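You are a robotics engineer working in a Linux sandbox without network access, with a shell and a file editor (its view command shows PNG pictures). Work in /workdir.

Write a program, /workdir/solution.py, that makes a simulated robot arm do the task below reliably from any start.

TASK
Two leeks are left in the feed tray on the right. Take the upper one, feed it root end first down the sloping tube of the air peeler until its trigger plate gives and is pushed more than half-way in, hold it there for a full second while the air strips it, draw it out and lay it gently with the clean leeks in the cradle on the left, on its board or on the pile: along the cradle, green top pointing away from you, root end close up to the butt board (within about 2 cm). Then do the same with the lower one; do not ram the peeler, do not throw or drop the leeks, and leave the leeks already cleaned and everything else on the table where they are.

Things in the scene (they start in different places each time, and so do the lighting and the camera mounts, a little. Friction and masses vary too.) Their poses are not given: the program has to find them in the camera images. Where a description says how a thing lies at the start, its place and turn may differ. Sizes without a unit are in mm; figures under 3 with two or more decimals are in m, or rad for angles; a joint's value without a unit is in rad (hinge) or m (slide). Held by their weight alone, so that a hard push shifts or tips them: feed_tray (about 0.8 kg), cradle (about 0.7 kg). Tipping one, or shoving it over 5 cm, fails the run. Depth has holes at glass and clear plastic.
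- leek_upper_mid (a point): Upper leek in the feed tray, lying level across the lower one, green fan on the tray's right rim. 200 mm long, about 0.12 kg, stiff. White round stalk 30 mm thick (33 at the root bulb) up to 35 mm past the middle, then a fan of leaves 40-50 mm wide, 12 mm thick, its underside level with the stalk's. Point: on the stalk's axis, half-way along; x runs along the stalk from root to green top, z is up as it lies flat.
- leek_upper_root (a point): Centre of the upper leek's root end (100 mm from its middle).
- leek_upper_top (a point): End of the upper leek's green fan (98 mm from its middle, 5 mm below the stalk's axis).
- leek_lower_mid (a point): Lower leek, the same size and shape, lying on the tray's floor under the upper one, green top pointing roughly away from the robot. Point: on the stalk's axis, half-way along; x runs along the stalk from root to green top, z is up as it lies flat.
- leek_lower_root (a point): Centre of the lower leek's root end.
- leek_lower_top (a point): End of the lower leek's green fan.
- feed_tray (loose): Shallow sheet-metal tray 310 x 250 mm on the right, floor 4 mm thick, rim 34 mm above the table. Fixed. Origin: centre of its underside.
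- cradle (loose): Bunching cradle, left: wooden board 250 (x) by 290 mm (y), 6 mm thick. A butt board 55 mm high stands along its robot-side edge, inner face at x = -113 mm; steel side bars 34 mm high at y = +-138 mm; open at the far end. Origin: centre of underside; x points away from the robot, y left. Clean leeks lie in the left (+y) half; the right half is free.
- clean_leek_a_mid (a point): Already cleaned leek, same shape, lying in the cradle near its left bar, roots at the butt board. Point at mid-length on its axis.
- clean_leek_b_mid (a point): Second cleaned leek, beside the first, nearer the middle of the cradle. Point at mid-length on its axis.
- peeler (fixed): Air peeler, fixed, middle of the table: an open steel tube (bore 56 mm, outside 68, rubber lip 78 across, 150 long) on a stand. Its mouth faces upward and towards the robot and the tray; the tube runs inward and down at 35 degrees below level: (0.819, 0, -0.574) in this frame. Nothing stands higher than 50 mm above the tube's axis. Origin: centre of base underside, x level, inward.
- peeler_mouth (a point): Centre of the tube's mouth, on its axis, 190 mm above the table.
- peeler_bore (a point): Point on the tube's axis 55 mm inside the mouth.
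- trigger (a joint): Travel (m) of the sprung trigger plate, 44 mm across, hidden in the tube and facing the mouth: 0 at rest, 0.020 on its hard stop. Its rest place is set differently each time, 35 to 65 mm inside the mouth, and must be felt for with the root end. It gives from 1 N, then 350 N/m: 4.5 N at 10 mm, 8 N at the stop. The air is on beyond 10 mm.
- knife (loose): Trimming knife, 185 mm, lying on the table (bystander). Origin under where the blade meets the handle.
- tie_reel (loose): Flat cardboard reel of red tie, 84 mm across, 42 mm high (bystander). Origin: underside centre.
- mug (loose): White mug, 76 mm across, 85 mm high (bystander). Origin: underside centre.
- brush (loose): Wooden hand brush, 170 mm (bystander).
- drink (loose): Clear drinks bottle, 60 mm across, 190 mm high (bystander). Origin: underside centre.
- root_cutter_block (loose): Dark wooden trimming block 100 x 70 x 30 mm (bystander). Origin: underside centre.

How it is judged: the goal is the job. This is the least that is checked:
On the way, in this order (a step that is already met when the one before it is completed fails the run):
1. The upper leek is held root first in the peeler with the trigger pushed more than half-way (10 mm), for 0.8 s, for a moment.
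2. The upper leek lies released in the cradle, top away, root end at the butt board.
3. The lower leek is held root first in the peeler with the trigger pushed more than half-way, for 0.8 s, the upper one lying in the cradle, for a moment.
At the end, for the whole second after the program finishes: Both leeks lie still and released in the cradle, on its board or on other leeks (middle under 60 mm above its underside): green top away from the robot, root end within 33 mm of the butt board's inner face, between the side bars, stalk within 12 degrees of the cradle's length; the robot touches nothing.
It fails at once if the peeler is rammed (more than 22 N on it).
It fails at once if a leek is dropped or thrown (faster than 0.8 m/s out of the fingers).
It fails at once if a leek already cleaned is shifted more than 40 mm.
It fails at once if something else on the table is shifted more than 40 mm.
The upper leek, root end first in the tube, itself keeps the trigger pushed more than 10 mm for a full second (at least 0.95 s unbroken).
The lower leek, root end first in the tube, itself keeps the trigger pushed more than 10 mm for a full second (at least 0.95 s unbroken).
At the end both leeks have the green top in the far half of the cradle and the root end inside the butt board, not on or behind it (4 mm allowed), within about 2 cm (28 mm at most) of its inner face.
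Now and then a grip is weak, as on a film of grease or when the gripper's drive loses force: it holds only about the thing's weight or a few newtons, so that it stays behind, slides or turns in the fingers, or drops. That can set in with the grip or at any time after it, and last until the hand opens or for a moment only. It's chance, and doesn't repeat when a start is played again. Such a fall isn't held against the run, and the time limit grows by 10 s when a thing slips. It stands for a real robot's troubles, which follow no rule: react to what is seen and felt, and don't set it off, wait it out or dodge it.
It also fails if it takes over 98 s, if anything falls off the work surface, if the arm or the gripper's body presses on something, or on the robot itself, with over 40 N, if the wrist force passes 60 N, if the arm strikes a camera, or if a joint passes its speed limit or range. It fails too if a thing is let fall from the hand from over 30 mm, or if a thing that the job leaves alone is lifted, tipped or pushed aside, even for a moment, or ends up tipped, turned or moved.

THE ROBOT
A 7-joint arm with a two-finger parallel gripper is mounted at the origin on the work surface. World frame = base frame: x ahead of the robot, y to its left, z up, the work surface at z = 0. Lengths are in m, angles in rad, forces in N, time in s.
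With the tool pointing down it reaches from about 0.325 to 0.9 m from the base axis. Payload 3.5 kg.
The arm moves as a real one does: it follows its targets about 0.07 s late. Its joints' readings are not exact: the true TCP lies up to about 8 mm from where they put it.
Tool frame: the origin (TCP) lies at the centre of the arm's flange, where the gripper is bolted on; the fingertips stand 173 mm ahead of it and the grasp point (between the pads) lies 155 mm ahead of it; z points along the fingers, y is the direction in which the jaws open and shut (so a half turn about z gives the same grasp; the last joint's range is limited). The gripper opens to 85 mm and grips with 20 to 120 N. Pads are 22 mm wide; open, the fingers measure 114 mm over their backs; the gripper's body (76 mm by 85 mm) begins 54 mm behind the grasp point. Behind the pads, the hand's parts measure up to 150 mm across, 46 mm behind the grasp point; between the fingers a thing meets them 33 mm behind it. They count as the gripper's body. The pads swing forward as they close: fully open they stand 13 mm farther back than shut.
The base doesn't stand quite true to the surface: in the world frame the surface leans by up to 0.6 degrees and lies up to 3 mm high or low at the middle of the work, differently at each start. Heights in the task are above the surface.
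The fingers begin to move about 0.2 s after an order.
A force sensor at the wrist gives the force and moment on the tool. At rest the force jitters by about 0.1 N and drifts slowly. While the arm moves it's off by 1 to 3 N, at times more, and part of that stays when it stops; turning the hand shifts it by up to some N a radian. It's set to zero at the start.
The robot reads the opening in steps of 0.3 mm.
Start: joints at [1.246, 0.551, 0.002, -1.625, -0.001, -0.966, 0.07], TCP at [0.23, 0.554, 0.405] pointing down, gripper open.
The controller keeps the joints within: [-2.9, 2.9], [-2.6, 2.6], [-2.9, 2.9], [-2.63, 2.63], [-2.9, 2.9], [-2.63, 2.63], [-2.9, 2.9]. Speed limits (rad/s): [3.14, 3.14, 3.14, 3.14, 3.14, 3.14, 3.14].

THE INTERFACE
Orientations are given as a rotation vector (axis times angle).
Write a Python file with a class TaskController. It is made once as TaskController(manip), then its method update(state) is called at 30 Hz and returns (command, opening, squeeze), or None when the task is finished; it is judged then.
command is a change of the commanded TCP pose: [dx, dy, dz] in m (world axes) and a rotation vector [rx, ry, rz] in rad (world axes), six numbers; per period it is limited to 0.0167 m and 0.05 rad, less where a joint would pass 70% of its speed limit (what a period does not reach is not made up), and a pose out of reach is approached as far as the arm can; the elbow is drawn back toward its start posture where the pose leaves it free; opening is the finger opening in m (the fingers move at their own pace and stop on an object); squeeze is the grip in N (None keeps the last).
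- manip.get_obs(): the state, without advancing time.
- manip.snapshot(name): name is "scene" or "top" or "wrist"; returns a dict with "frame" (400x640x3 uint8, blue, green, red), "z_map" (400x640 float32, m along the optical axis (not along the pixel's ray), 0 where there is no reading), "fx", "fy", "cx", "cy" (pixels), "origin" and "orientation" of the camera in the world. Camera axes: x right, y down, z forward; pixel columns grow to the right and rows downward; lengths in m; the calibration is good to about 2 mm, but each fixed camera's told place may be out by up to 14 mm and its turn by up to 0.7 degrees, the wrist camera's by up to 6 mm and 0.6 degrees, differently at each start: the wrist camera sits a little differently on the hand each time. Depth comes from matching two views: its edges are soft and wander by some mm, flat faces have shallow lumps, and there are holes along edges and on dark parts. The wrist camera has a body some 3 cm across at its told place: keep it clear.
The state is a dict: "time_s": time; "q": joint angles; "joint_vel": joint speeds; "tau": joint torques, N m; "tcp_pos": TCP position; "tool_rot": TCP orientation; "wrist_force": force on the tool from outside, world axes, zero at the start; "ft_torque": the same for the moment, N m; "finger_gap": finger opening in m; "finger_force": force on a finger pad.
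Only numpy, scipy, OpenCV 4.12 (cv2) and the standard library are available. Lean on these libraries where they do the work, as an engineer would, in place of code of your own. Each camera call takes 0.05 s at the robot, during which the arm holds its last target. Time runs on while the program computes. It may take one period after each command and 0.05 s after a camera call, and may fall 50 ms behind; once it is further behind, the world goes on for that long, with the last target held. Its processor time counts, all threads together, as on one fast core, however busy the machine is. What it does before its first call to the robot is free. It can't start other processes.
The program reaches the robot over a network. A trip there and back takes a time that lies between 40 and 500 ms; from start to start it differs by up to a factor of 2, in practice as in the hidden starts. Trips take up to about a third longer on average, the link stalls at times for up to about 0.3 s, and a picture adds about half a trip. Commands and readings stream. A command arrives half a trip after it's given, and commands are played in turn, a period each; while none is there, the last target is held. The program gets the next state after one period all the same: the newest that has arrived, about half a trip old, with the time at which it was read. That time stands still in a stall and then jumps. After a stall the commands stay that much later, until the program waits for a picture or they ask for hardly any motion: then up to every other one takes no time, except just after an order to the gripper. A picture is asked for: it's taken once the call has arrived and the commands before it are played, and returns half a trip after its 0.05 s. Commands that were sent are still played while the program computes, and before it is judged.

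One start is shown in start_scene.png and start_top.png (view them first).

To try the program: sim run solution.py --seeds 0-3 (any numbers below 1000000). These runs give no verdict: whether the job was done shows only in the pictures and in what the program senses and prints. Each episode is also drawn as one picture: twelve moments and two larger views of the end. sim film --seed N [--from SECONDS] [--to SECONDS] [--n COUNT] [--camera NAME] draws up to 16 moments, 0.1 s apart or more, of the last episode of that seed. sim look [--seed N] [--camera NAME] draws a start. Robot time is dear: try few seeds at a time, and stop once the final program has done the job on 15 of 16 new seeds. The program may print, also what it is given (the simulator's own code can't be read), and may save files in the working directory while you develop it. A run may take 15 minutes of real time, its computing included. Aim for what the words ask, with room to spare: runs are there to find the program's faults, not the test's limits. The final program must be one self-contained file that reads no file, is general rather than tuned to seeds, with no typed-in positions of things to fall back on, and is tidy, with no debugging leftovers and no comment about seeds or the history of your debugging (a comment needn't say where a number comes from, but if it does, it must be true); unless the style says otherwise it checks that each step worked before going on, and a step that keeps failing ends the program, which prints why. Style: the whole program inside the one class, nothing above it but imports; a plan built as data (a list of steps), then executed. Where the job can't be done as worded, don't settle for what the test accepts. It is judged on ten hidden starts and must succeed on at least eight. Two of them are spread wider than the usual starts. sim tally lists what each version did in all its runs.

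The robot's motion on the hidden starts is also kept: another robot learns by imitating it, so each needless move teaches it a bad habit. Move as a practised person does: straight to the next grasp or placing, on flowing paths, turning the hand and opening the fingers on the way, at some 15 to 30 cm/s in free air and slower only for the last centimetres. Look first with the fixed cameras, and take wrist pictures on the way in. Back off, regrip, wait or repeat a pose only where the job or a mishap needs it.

View /workdir/start_scene.png

View /workdir/start_top.png

```bash
cd /workdir; ls -la; sim --help; sim run --help; sim look --help; sim film --help; nproc; python3 -c "import numpy,scipy,cv2;print(numpy.__version__,scipy.__version__,cv2.__version__)"; python3 -c "import matplotlib"
```

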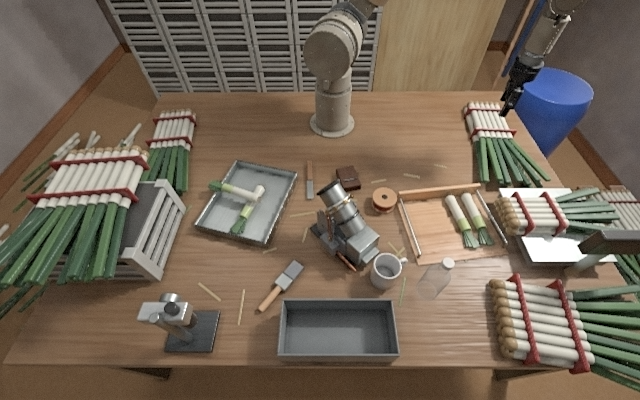

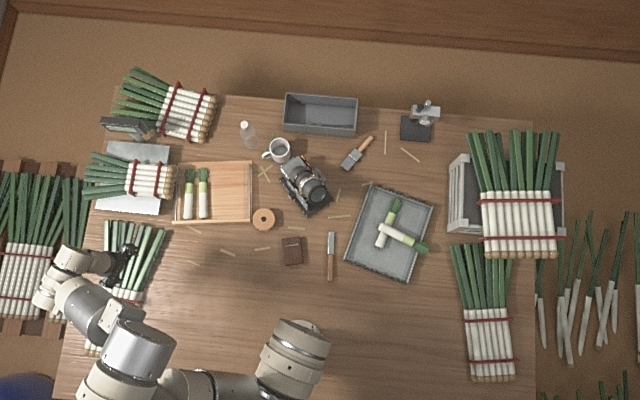

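```text
total 816
drwxr-xr-x  3 agent agent   4096 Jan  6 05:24 .
drwxr-xr-x 23 root  root    4096 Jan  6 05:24 ..
drwxr-xr-x  2 agent agent   4096 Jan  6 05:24 pics
-rw-r--r--  1 agent agent 408356 Jan  1  1970 start_scene.png
-rw-r--r--  1 agent agent 413056 Jan  1  1970 start_top.png
usage: sim [-h] {run,look,film,tally} ...

positional arguments:
  {run,look,film,tally}

options:
  -h, --help            show this help message and exit
usage: sim run [-h] [--seeds SEEDS] [--film] program

positional arguments:
  program

options:
  -h, --help     show this help message and exit
  --seeds SEEDS
  --film
usage: sim look [-h] [--seed SEED] [--camera CAMERA]

options:
  -h, --help       show this help message and exit
  --seed SEED
  --camera CAMERA
usage: sim film [-h] [--seed SEED] [--from START] [--to STOP] [--n N]
                [--camera CAMERA]

options:
  -h, --help       show this help message and exit
  --seed SEED
  --from START
  --to STOP
  --n N
  --camera CAMERA
4
2.3.5 1.16.1 4.12.0
Traceback (most recent call last):
  File "<string>", line 1, in <module>
    import matplotlib
ModuleNotFoundError: No module named 'matplotlib'
```

```bash
cd /workdir; mkdir -p data; cat > grab.py <<'E'
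import numpy as np, pickle, time, os
class TaskController:
    def __init__(s, manip):
        s.m=manip
    def update(s, st):
        d={'state':st}
        for n in ('scene','top','wrist'):
            d[n]=s.m.snapshot(n)
            print(n, s.m.get_obs()['time_s'])
        k=len([f for f in os.listdir('data') if f.startswith('g')])
        pickle.dump(d,open('data/g%d_%d.pkl'%(k,os.getpid()),'wb'))
        print(st)
        for n in ('scene','top','wrist'):
            print({k:v for k,v in d[n].items() if k not in('frame','z_map')})
        return None
E
time sim run grab.py --seeds 0-1; ls data pics; sim look --seed 2 --camera top; sim tally
```

```text
seed 0: ran (1.94 s)
  peaks (forces smoothed over 0.04 s; joint_speed as a share of its limit): {'wrist_N': 0.25, 'joint_speed': 0.0}
  printed:
    scene 0.1583
    top 0.3833
    wrist 0.5917
    {'time_s': 0.0, 'q': array([ 1.24579966e+00,  5.60304087e-01,  3.26542188e-03, -1.62455948e+00,
            4.45186035e-05, -9.65517570e-01,  7.03355805e-02]), 'joint_vel': array([-0.00443533, -0.00102711, -0.00275572,  0.00080741, -0.00049034,
            0.00303622,  0.00089101]), 'tau': array([-3.05702963e-01, -6.70446889e+01, -5.72335777e+00,  1.87862871e+01,
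           -1.19882866e+00, -8.44593465e-02,  2.33258147e-02]), 'tcp_pos': array([0.22906887, 0.55521884, 0.39918792]), 'tool_rot': array([ 2.60840415,  1.74375283, -0.01259781]), 'wrist_force': array([0., 0., 0.]), 'ft_torque': array([-0.00323093, -0.00208989, -0.00485984]), 'finger_force': 0.0, 'finger_gap': 0.085316}
    {'fx': 286.87003646366543, 'fy': 286.87003646366543, 'cx': 322.30613001887394, 'cy': 199.99015134010102, 'origin': array([ 1.02711728, -0.04878951,  0.83473725]), 'orientation': array([-1.87518491, -1.85663231,  0.56829454])}
    {'fx': 444.1604666909151, 'fy': 444.1604666909151, 'cx': 315.3467579755465, 'cy': 196.22551238653767, 'origin': array([ 0.21671076, -0.05011361,  1.64724444]), 'orientation': array([-2.07440528,  2.13024905, -0.22666838])}
    {'fx': 447.11759894705125, 'fy': 447.11759894705125, 'cx': 324.1985962450947, 'cy': 203.30035570278287, 'origin': array([0.26271623, 0.6281368 , 0.36765773]), 'orientation': array([ 2.76910964, -0.54998616, -0.09055342])}
seed 1: ran (1.73 s)
  peaks (forces smoothed over 0.04 s; joint_speed as a share of its limit): {'wrist_N': 0.3, 'joint_speed': 0.0}
  printed:
    scene 0.1083
    top 0.2583
    wrist 0.4
    {'time_s': 0.0, 'q': array([ 1.24592061e+00,  5.60205746e-01,  3.23136179e-03, -1.62997931e+00,
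            5.35927852e-05, -9.65552426e-01,  7.02916875e-02]), 'joint_vel': array([-0.00371798, -0.00239971, -0.00022842,  0.00284174,  0.00042933,
            0.00082762,  0.00057819]), 'tau': array([-9.19876448e-01, -6.63028938e+01, -5.76812863e+00,  1.70124367e+01,
           -1.18850115e+00, -8.55931965e-02,  2.29203491e-02]), 'tcp_pos': array([0.22833665, 0.55321582, 0.39752567]), 'tool_rot': array([ 2.60552321,  1.74208206, -0.01920889]), 'wrist_force': array([0., 0., 0.]), 'ft_torque': array([ 0.00479574, -0.01097242,  0.0032463 ]), 'finger_force': 0.0, 'finger_gap': 0.085316}
    {'fx': 286.87003646366543, 'fy': 286.87003646366543, 'cx': 322.30613001887394, 'cy': 199.99015134010102, 'origin': array([ 1.03970997, -0.06279162,  0.78200228]), 'orientation': array([-1.90735376, -1.77818439,  0.57900786])}
    {'fx': 444.1604666909151, 'fy': 444.1604666909151, 'cx': 315.3467579755465, 'cy': 196.22551238653767, 'origin': array([ 0.20278023, -0.02644257,  1.66205493]), 'orientation': array([-2.06387227,  2.13835466, -0.21933426])}
    {'fx': 447.11759894705125, 'fy': 447.11759894705125, 'cx': 324.1985962450947, 'cy': 203.30035570278287, 'origin': array([0.26190031, 0.62592987, 0.36551081]), 'orientation': array([ 2.76371403, -0.54884631, -0.0913844 ])}
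2 run
data:
g0_875.pkl
g1_874.pkl

pics:
picture: /workdir/pics/look_1.png
version 1, grab.py: 2 runs, on seeds 0-1; peak wrist force 0 N, highest fall 0 mm, largest shift of a thing to be left alone 0 mm
The program as it stands hasn't run.

real	0m5.206s
user	0m0.025s
sys	0m0.000s
```

```bash
cd /workdir; cat > lib.py <<'E'
import numpy as np, cv2, pickle, glob
from scipy.spatial.transform import Rotation as Ro
def cloud(s):
    z=s['z_map'];v,u=np.mgrid[:400,:640]
    p=np.stack([(u-s['cx'])/s['fx']*z,(v-s['cy'])/s['fy']*z,z],-1)
    return p@Ro.from_rotvec(s['orientation']).as_matrix().T+s['origin']
def ortho(s,x0=0.15,x1=0.95,y0=-0.6,y1=0.6,res=0.002,zmax=0.25):
    P=cloud(s);ok=(s['z_map']>0)&(P[...,2]<0.35)
    p=P[ok];c=s['frame'][ok];o=np.argsort(p[:,2]);p=p[o];c=c[o]
    H=int((x1-x0)/res);W=int((y1-y0)/res)
    im=np.zeros((H,W,3),np.uint8);h=np.zeros((H,W,3),np.uint8)
    col=cv2.applyColorMap(np.clip((p[:,2]+.02)/zmax*255,0,255).astype(np.uint8)[:,None],cv2.COLORMAP_TURBO)[:,0]
    for dr in (0,1):
      for dc in (0,1):
        r=((x1-p[:,0])/res).astype(int)+dr;k=((y1-p[:,1])/res).astype(int)+dc
        m=(r>=0)&(r<H)&(k>=0)&(k<W)
        im[r[m],k[m]]=c[m];h[r[m],k[m]]=col[m]
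    return im,h
E
cat > v.py <<'E'
from lib import *
for i,f in enumerate(sorted(glob.glob('data/g*'))):
    d=pickle.load(open(f,'rb'))
    cv2.imwrite('o%d.png'%i,np.vstack([np.hstack(ortho(d[n],zmax=.12)) for n in('top','scene')]))
    cv2.imwrite('r%d.png'%i,np.vstack([cv2.resize(d['top']['frame'][90:300,150:470],None,fx=4,fy=4,interpolation=cv2.INTER_CUBIC),cv2.resize(d['scene']['frame'][140:300,190:510],None,fx=4,fy=4,interpolation=cv2.INTER_CUBIC)]))
    cv2.imwrite('w%d.png'%i,d['wrist']['frame'])
    st=d['state'];R=Ro.from_rotvec(st['tool_rot']);w=d['wrist']
    print(R.inv().apply(w['origin']-st['tcp_pos']),(R.inv()*Ro.from_rotvec(w['orientation'])).as_matrix().round(3),R.as_matrix().round(3))
E
python3 v.py
```

View /workdir/o0.png

View /workdir/r0.png

View /workdir/r1.png

View /workdir/w0.png

```text
[0.08046883 0.00325431 0.03087038] [[-0.    -0.951 -0.309]
 [ 1.    -0.     0.001]
 [-0.001 -0.309  0.951]] [[ 0.382  0.924 -0.006]
 [ 0.924 -0.382 -0.013]
 [-0.014 -0.001 -1.   ]]
[0.08051929 0.00325468 0.03081199] [[ 0.    -0.951 -0.309]
 [ 1.    -0.     0.001]
 [-0.001 -0.309  0.951]] [[ 0.382  0.924 -0.004]
 [ 0.924 -0.382 -0.008]
 [-0.009 -0.001 -1.   ]]
```

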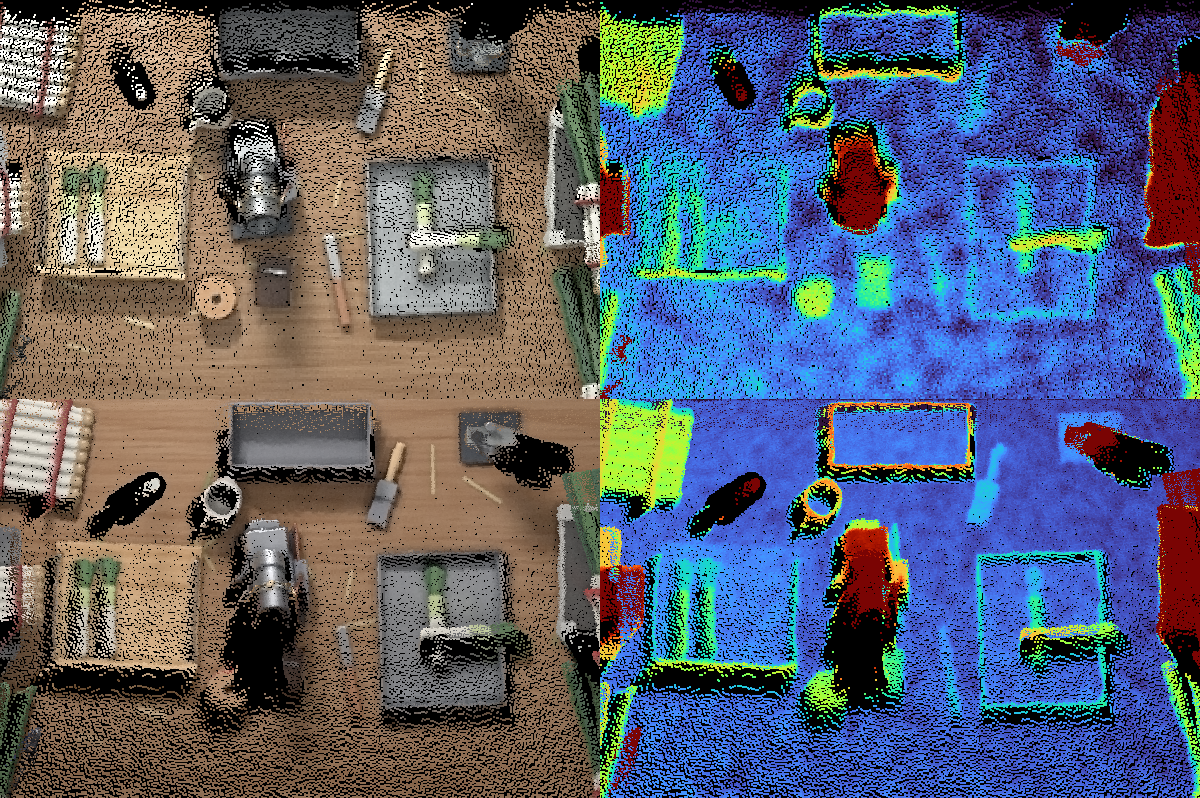

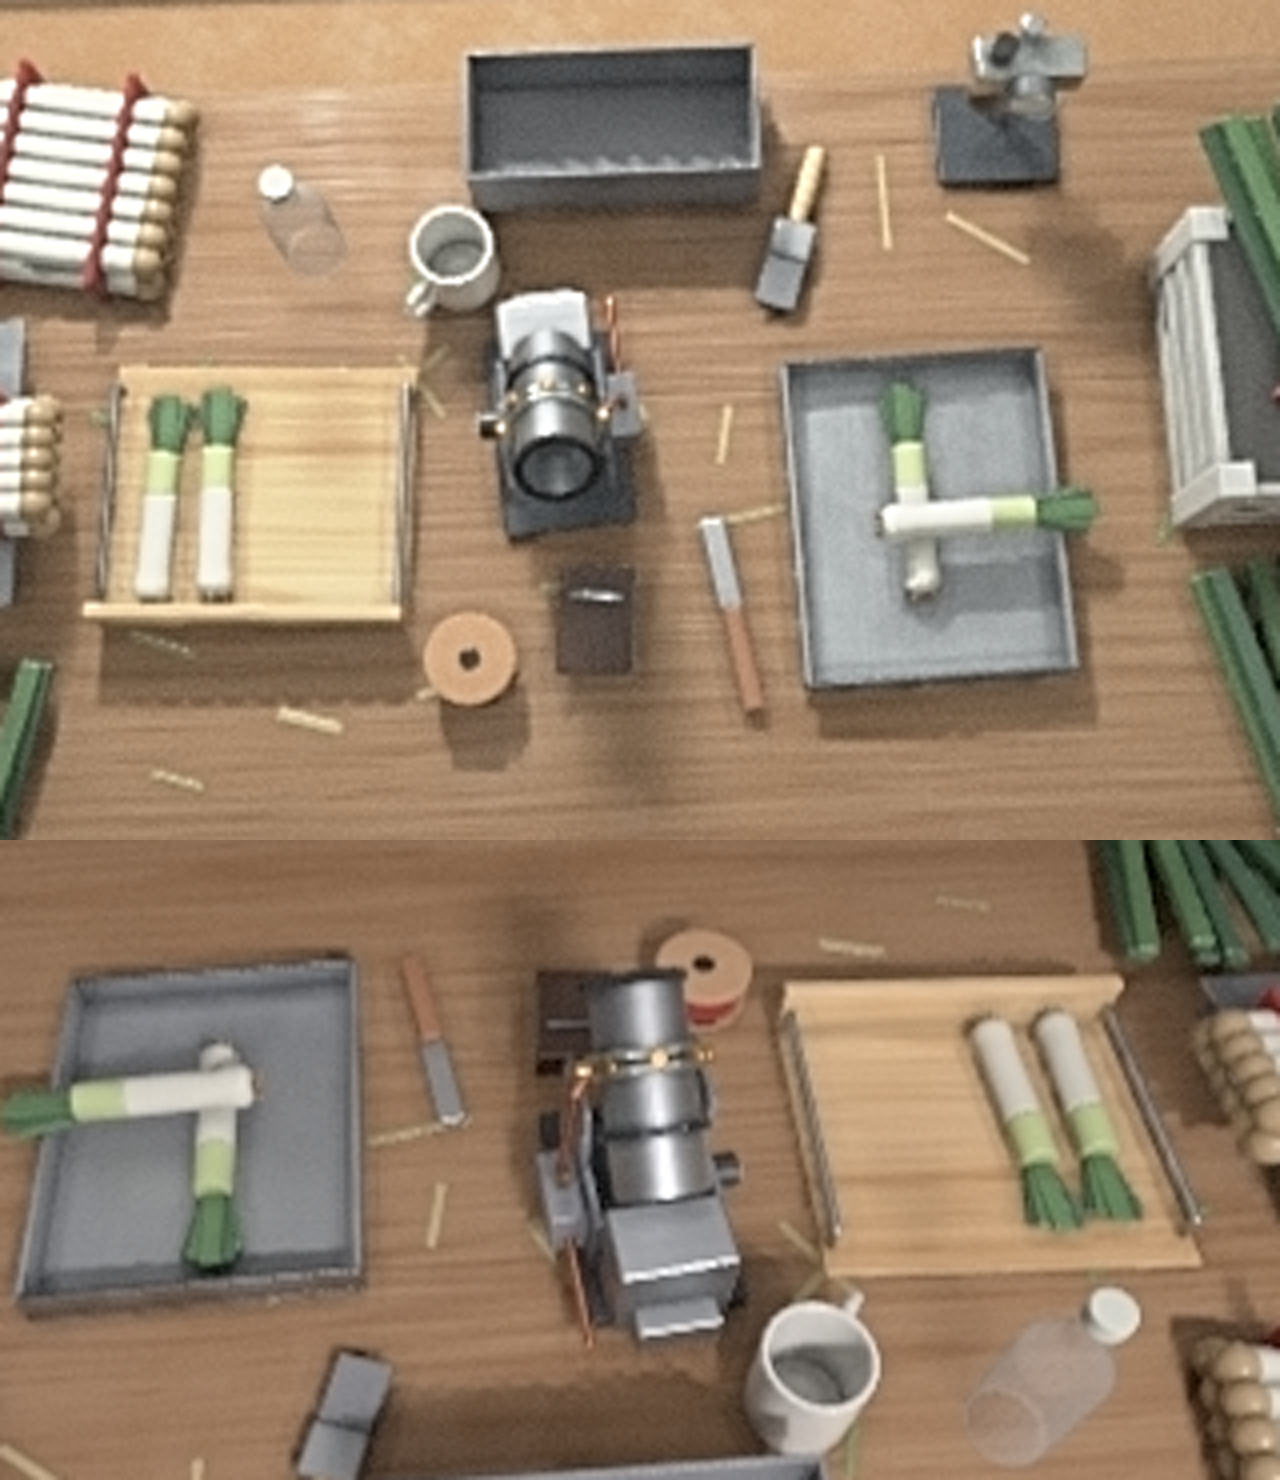

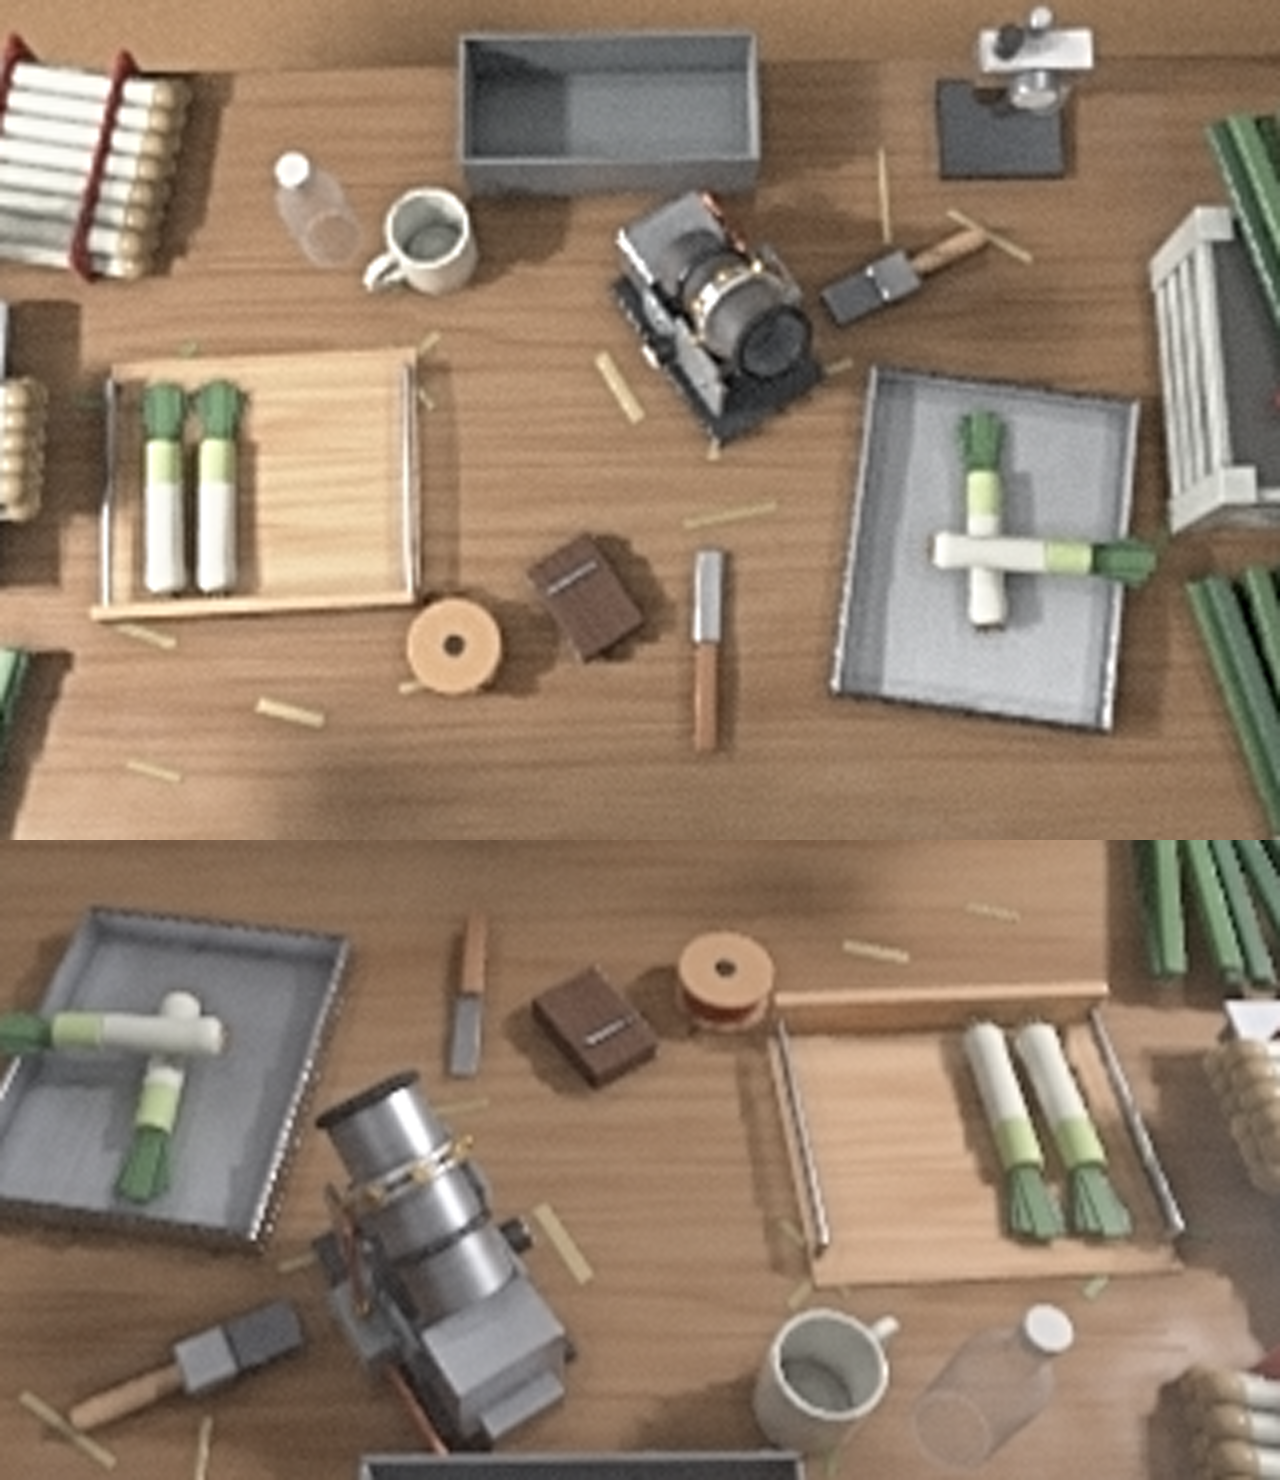

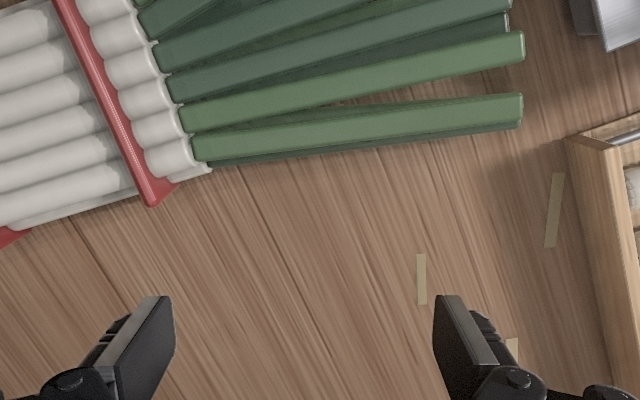

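```bash
cd /workdir; sed -i '/print/d;/for n in (.scene.,.top.,.wrist.):$/{x;s/^/x/;/xx/{x;d};x}' grab.py; cat grab.py; sim run grab.py --seeds 2-9 | grep -v peaks; cat > v.py <<'E'
from lib import *
ims=[]
for i,f in enumerate(sorted(glob.glob('data/g*'))):
    d=pickle.load(open(f,'rb'))
    ims.append(cv2.resize(d['top']['frame'][90:300,140:470],None,fx=1.6,fy=1.6,interpolation=cv2.INTER_CUBIC))
    print(f)
while len(ims)%3: ims.append(ims[0]*0)
cv2.imwrite('a.png',np.vstack([np.hstack(ims[i:i+3]) for i in range(0,len(ims),3)]))
E
python3 v.py
```

View /workdir/a.png

```text
import numpy as np, pickle, time, os
class TaskController:
    def __init__(s, manip):
        s.m=manip
    def update(s, st):
        d={'state':st}
        for n in ('scene','top','wrist'):
            d[n]=s.m.snapshot(n)
        k=len([f for f in os.listdir('data') if f.startswith('g')])
        pickle.dump(d,open('data/g%d_%d.pkl'%(k,os.getpid()),'wb'))
        return None
seed 2: ran (1.84 s)
seed 3: ran (1.95 s)
seed 4: ran (1.8 s)
seed 5: ran (1.95 s)
seed 6: ran (1.73 s)
seed 7: ran (1.78 s)
seed 8: ran (1.73 s)
seed 9: ran (1.72 s)
8 run
data/g0_875.pkl
data/g1_874.pkl
data/g2_1250.pkl
data/g3_1249.pkl
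data/g4_1252.pkl
data/g5_1251.pkl
data/g6_1757.pkl
data/g7_1763.pkl
data/g8_1760.pkl
data/g9_1765.pkl
```

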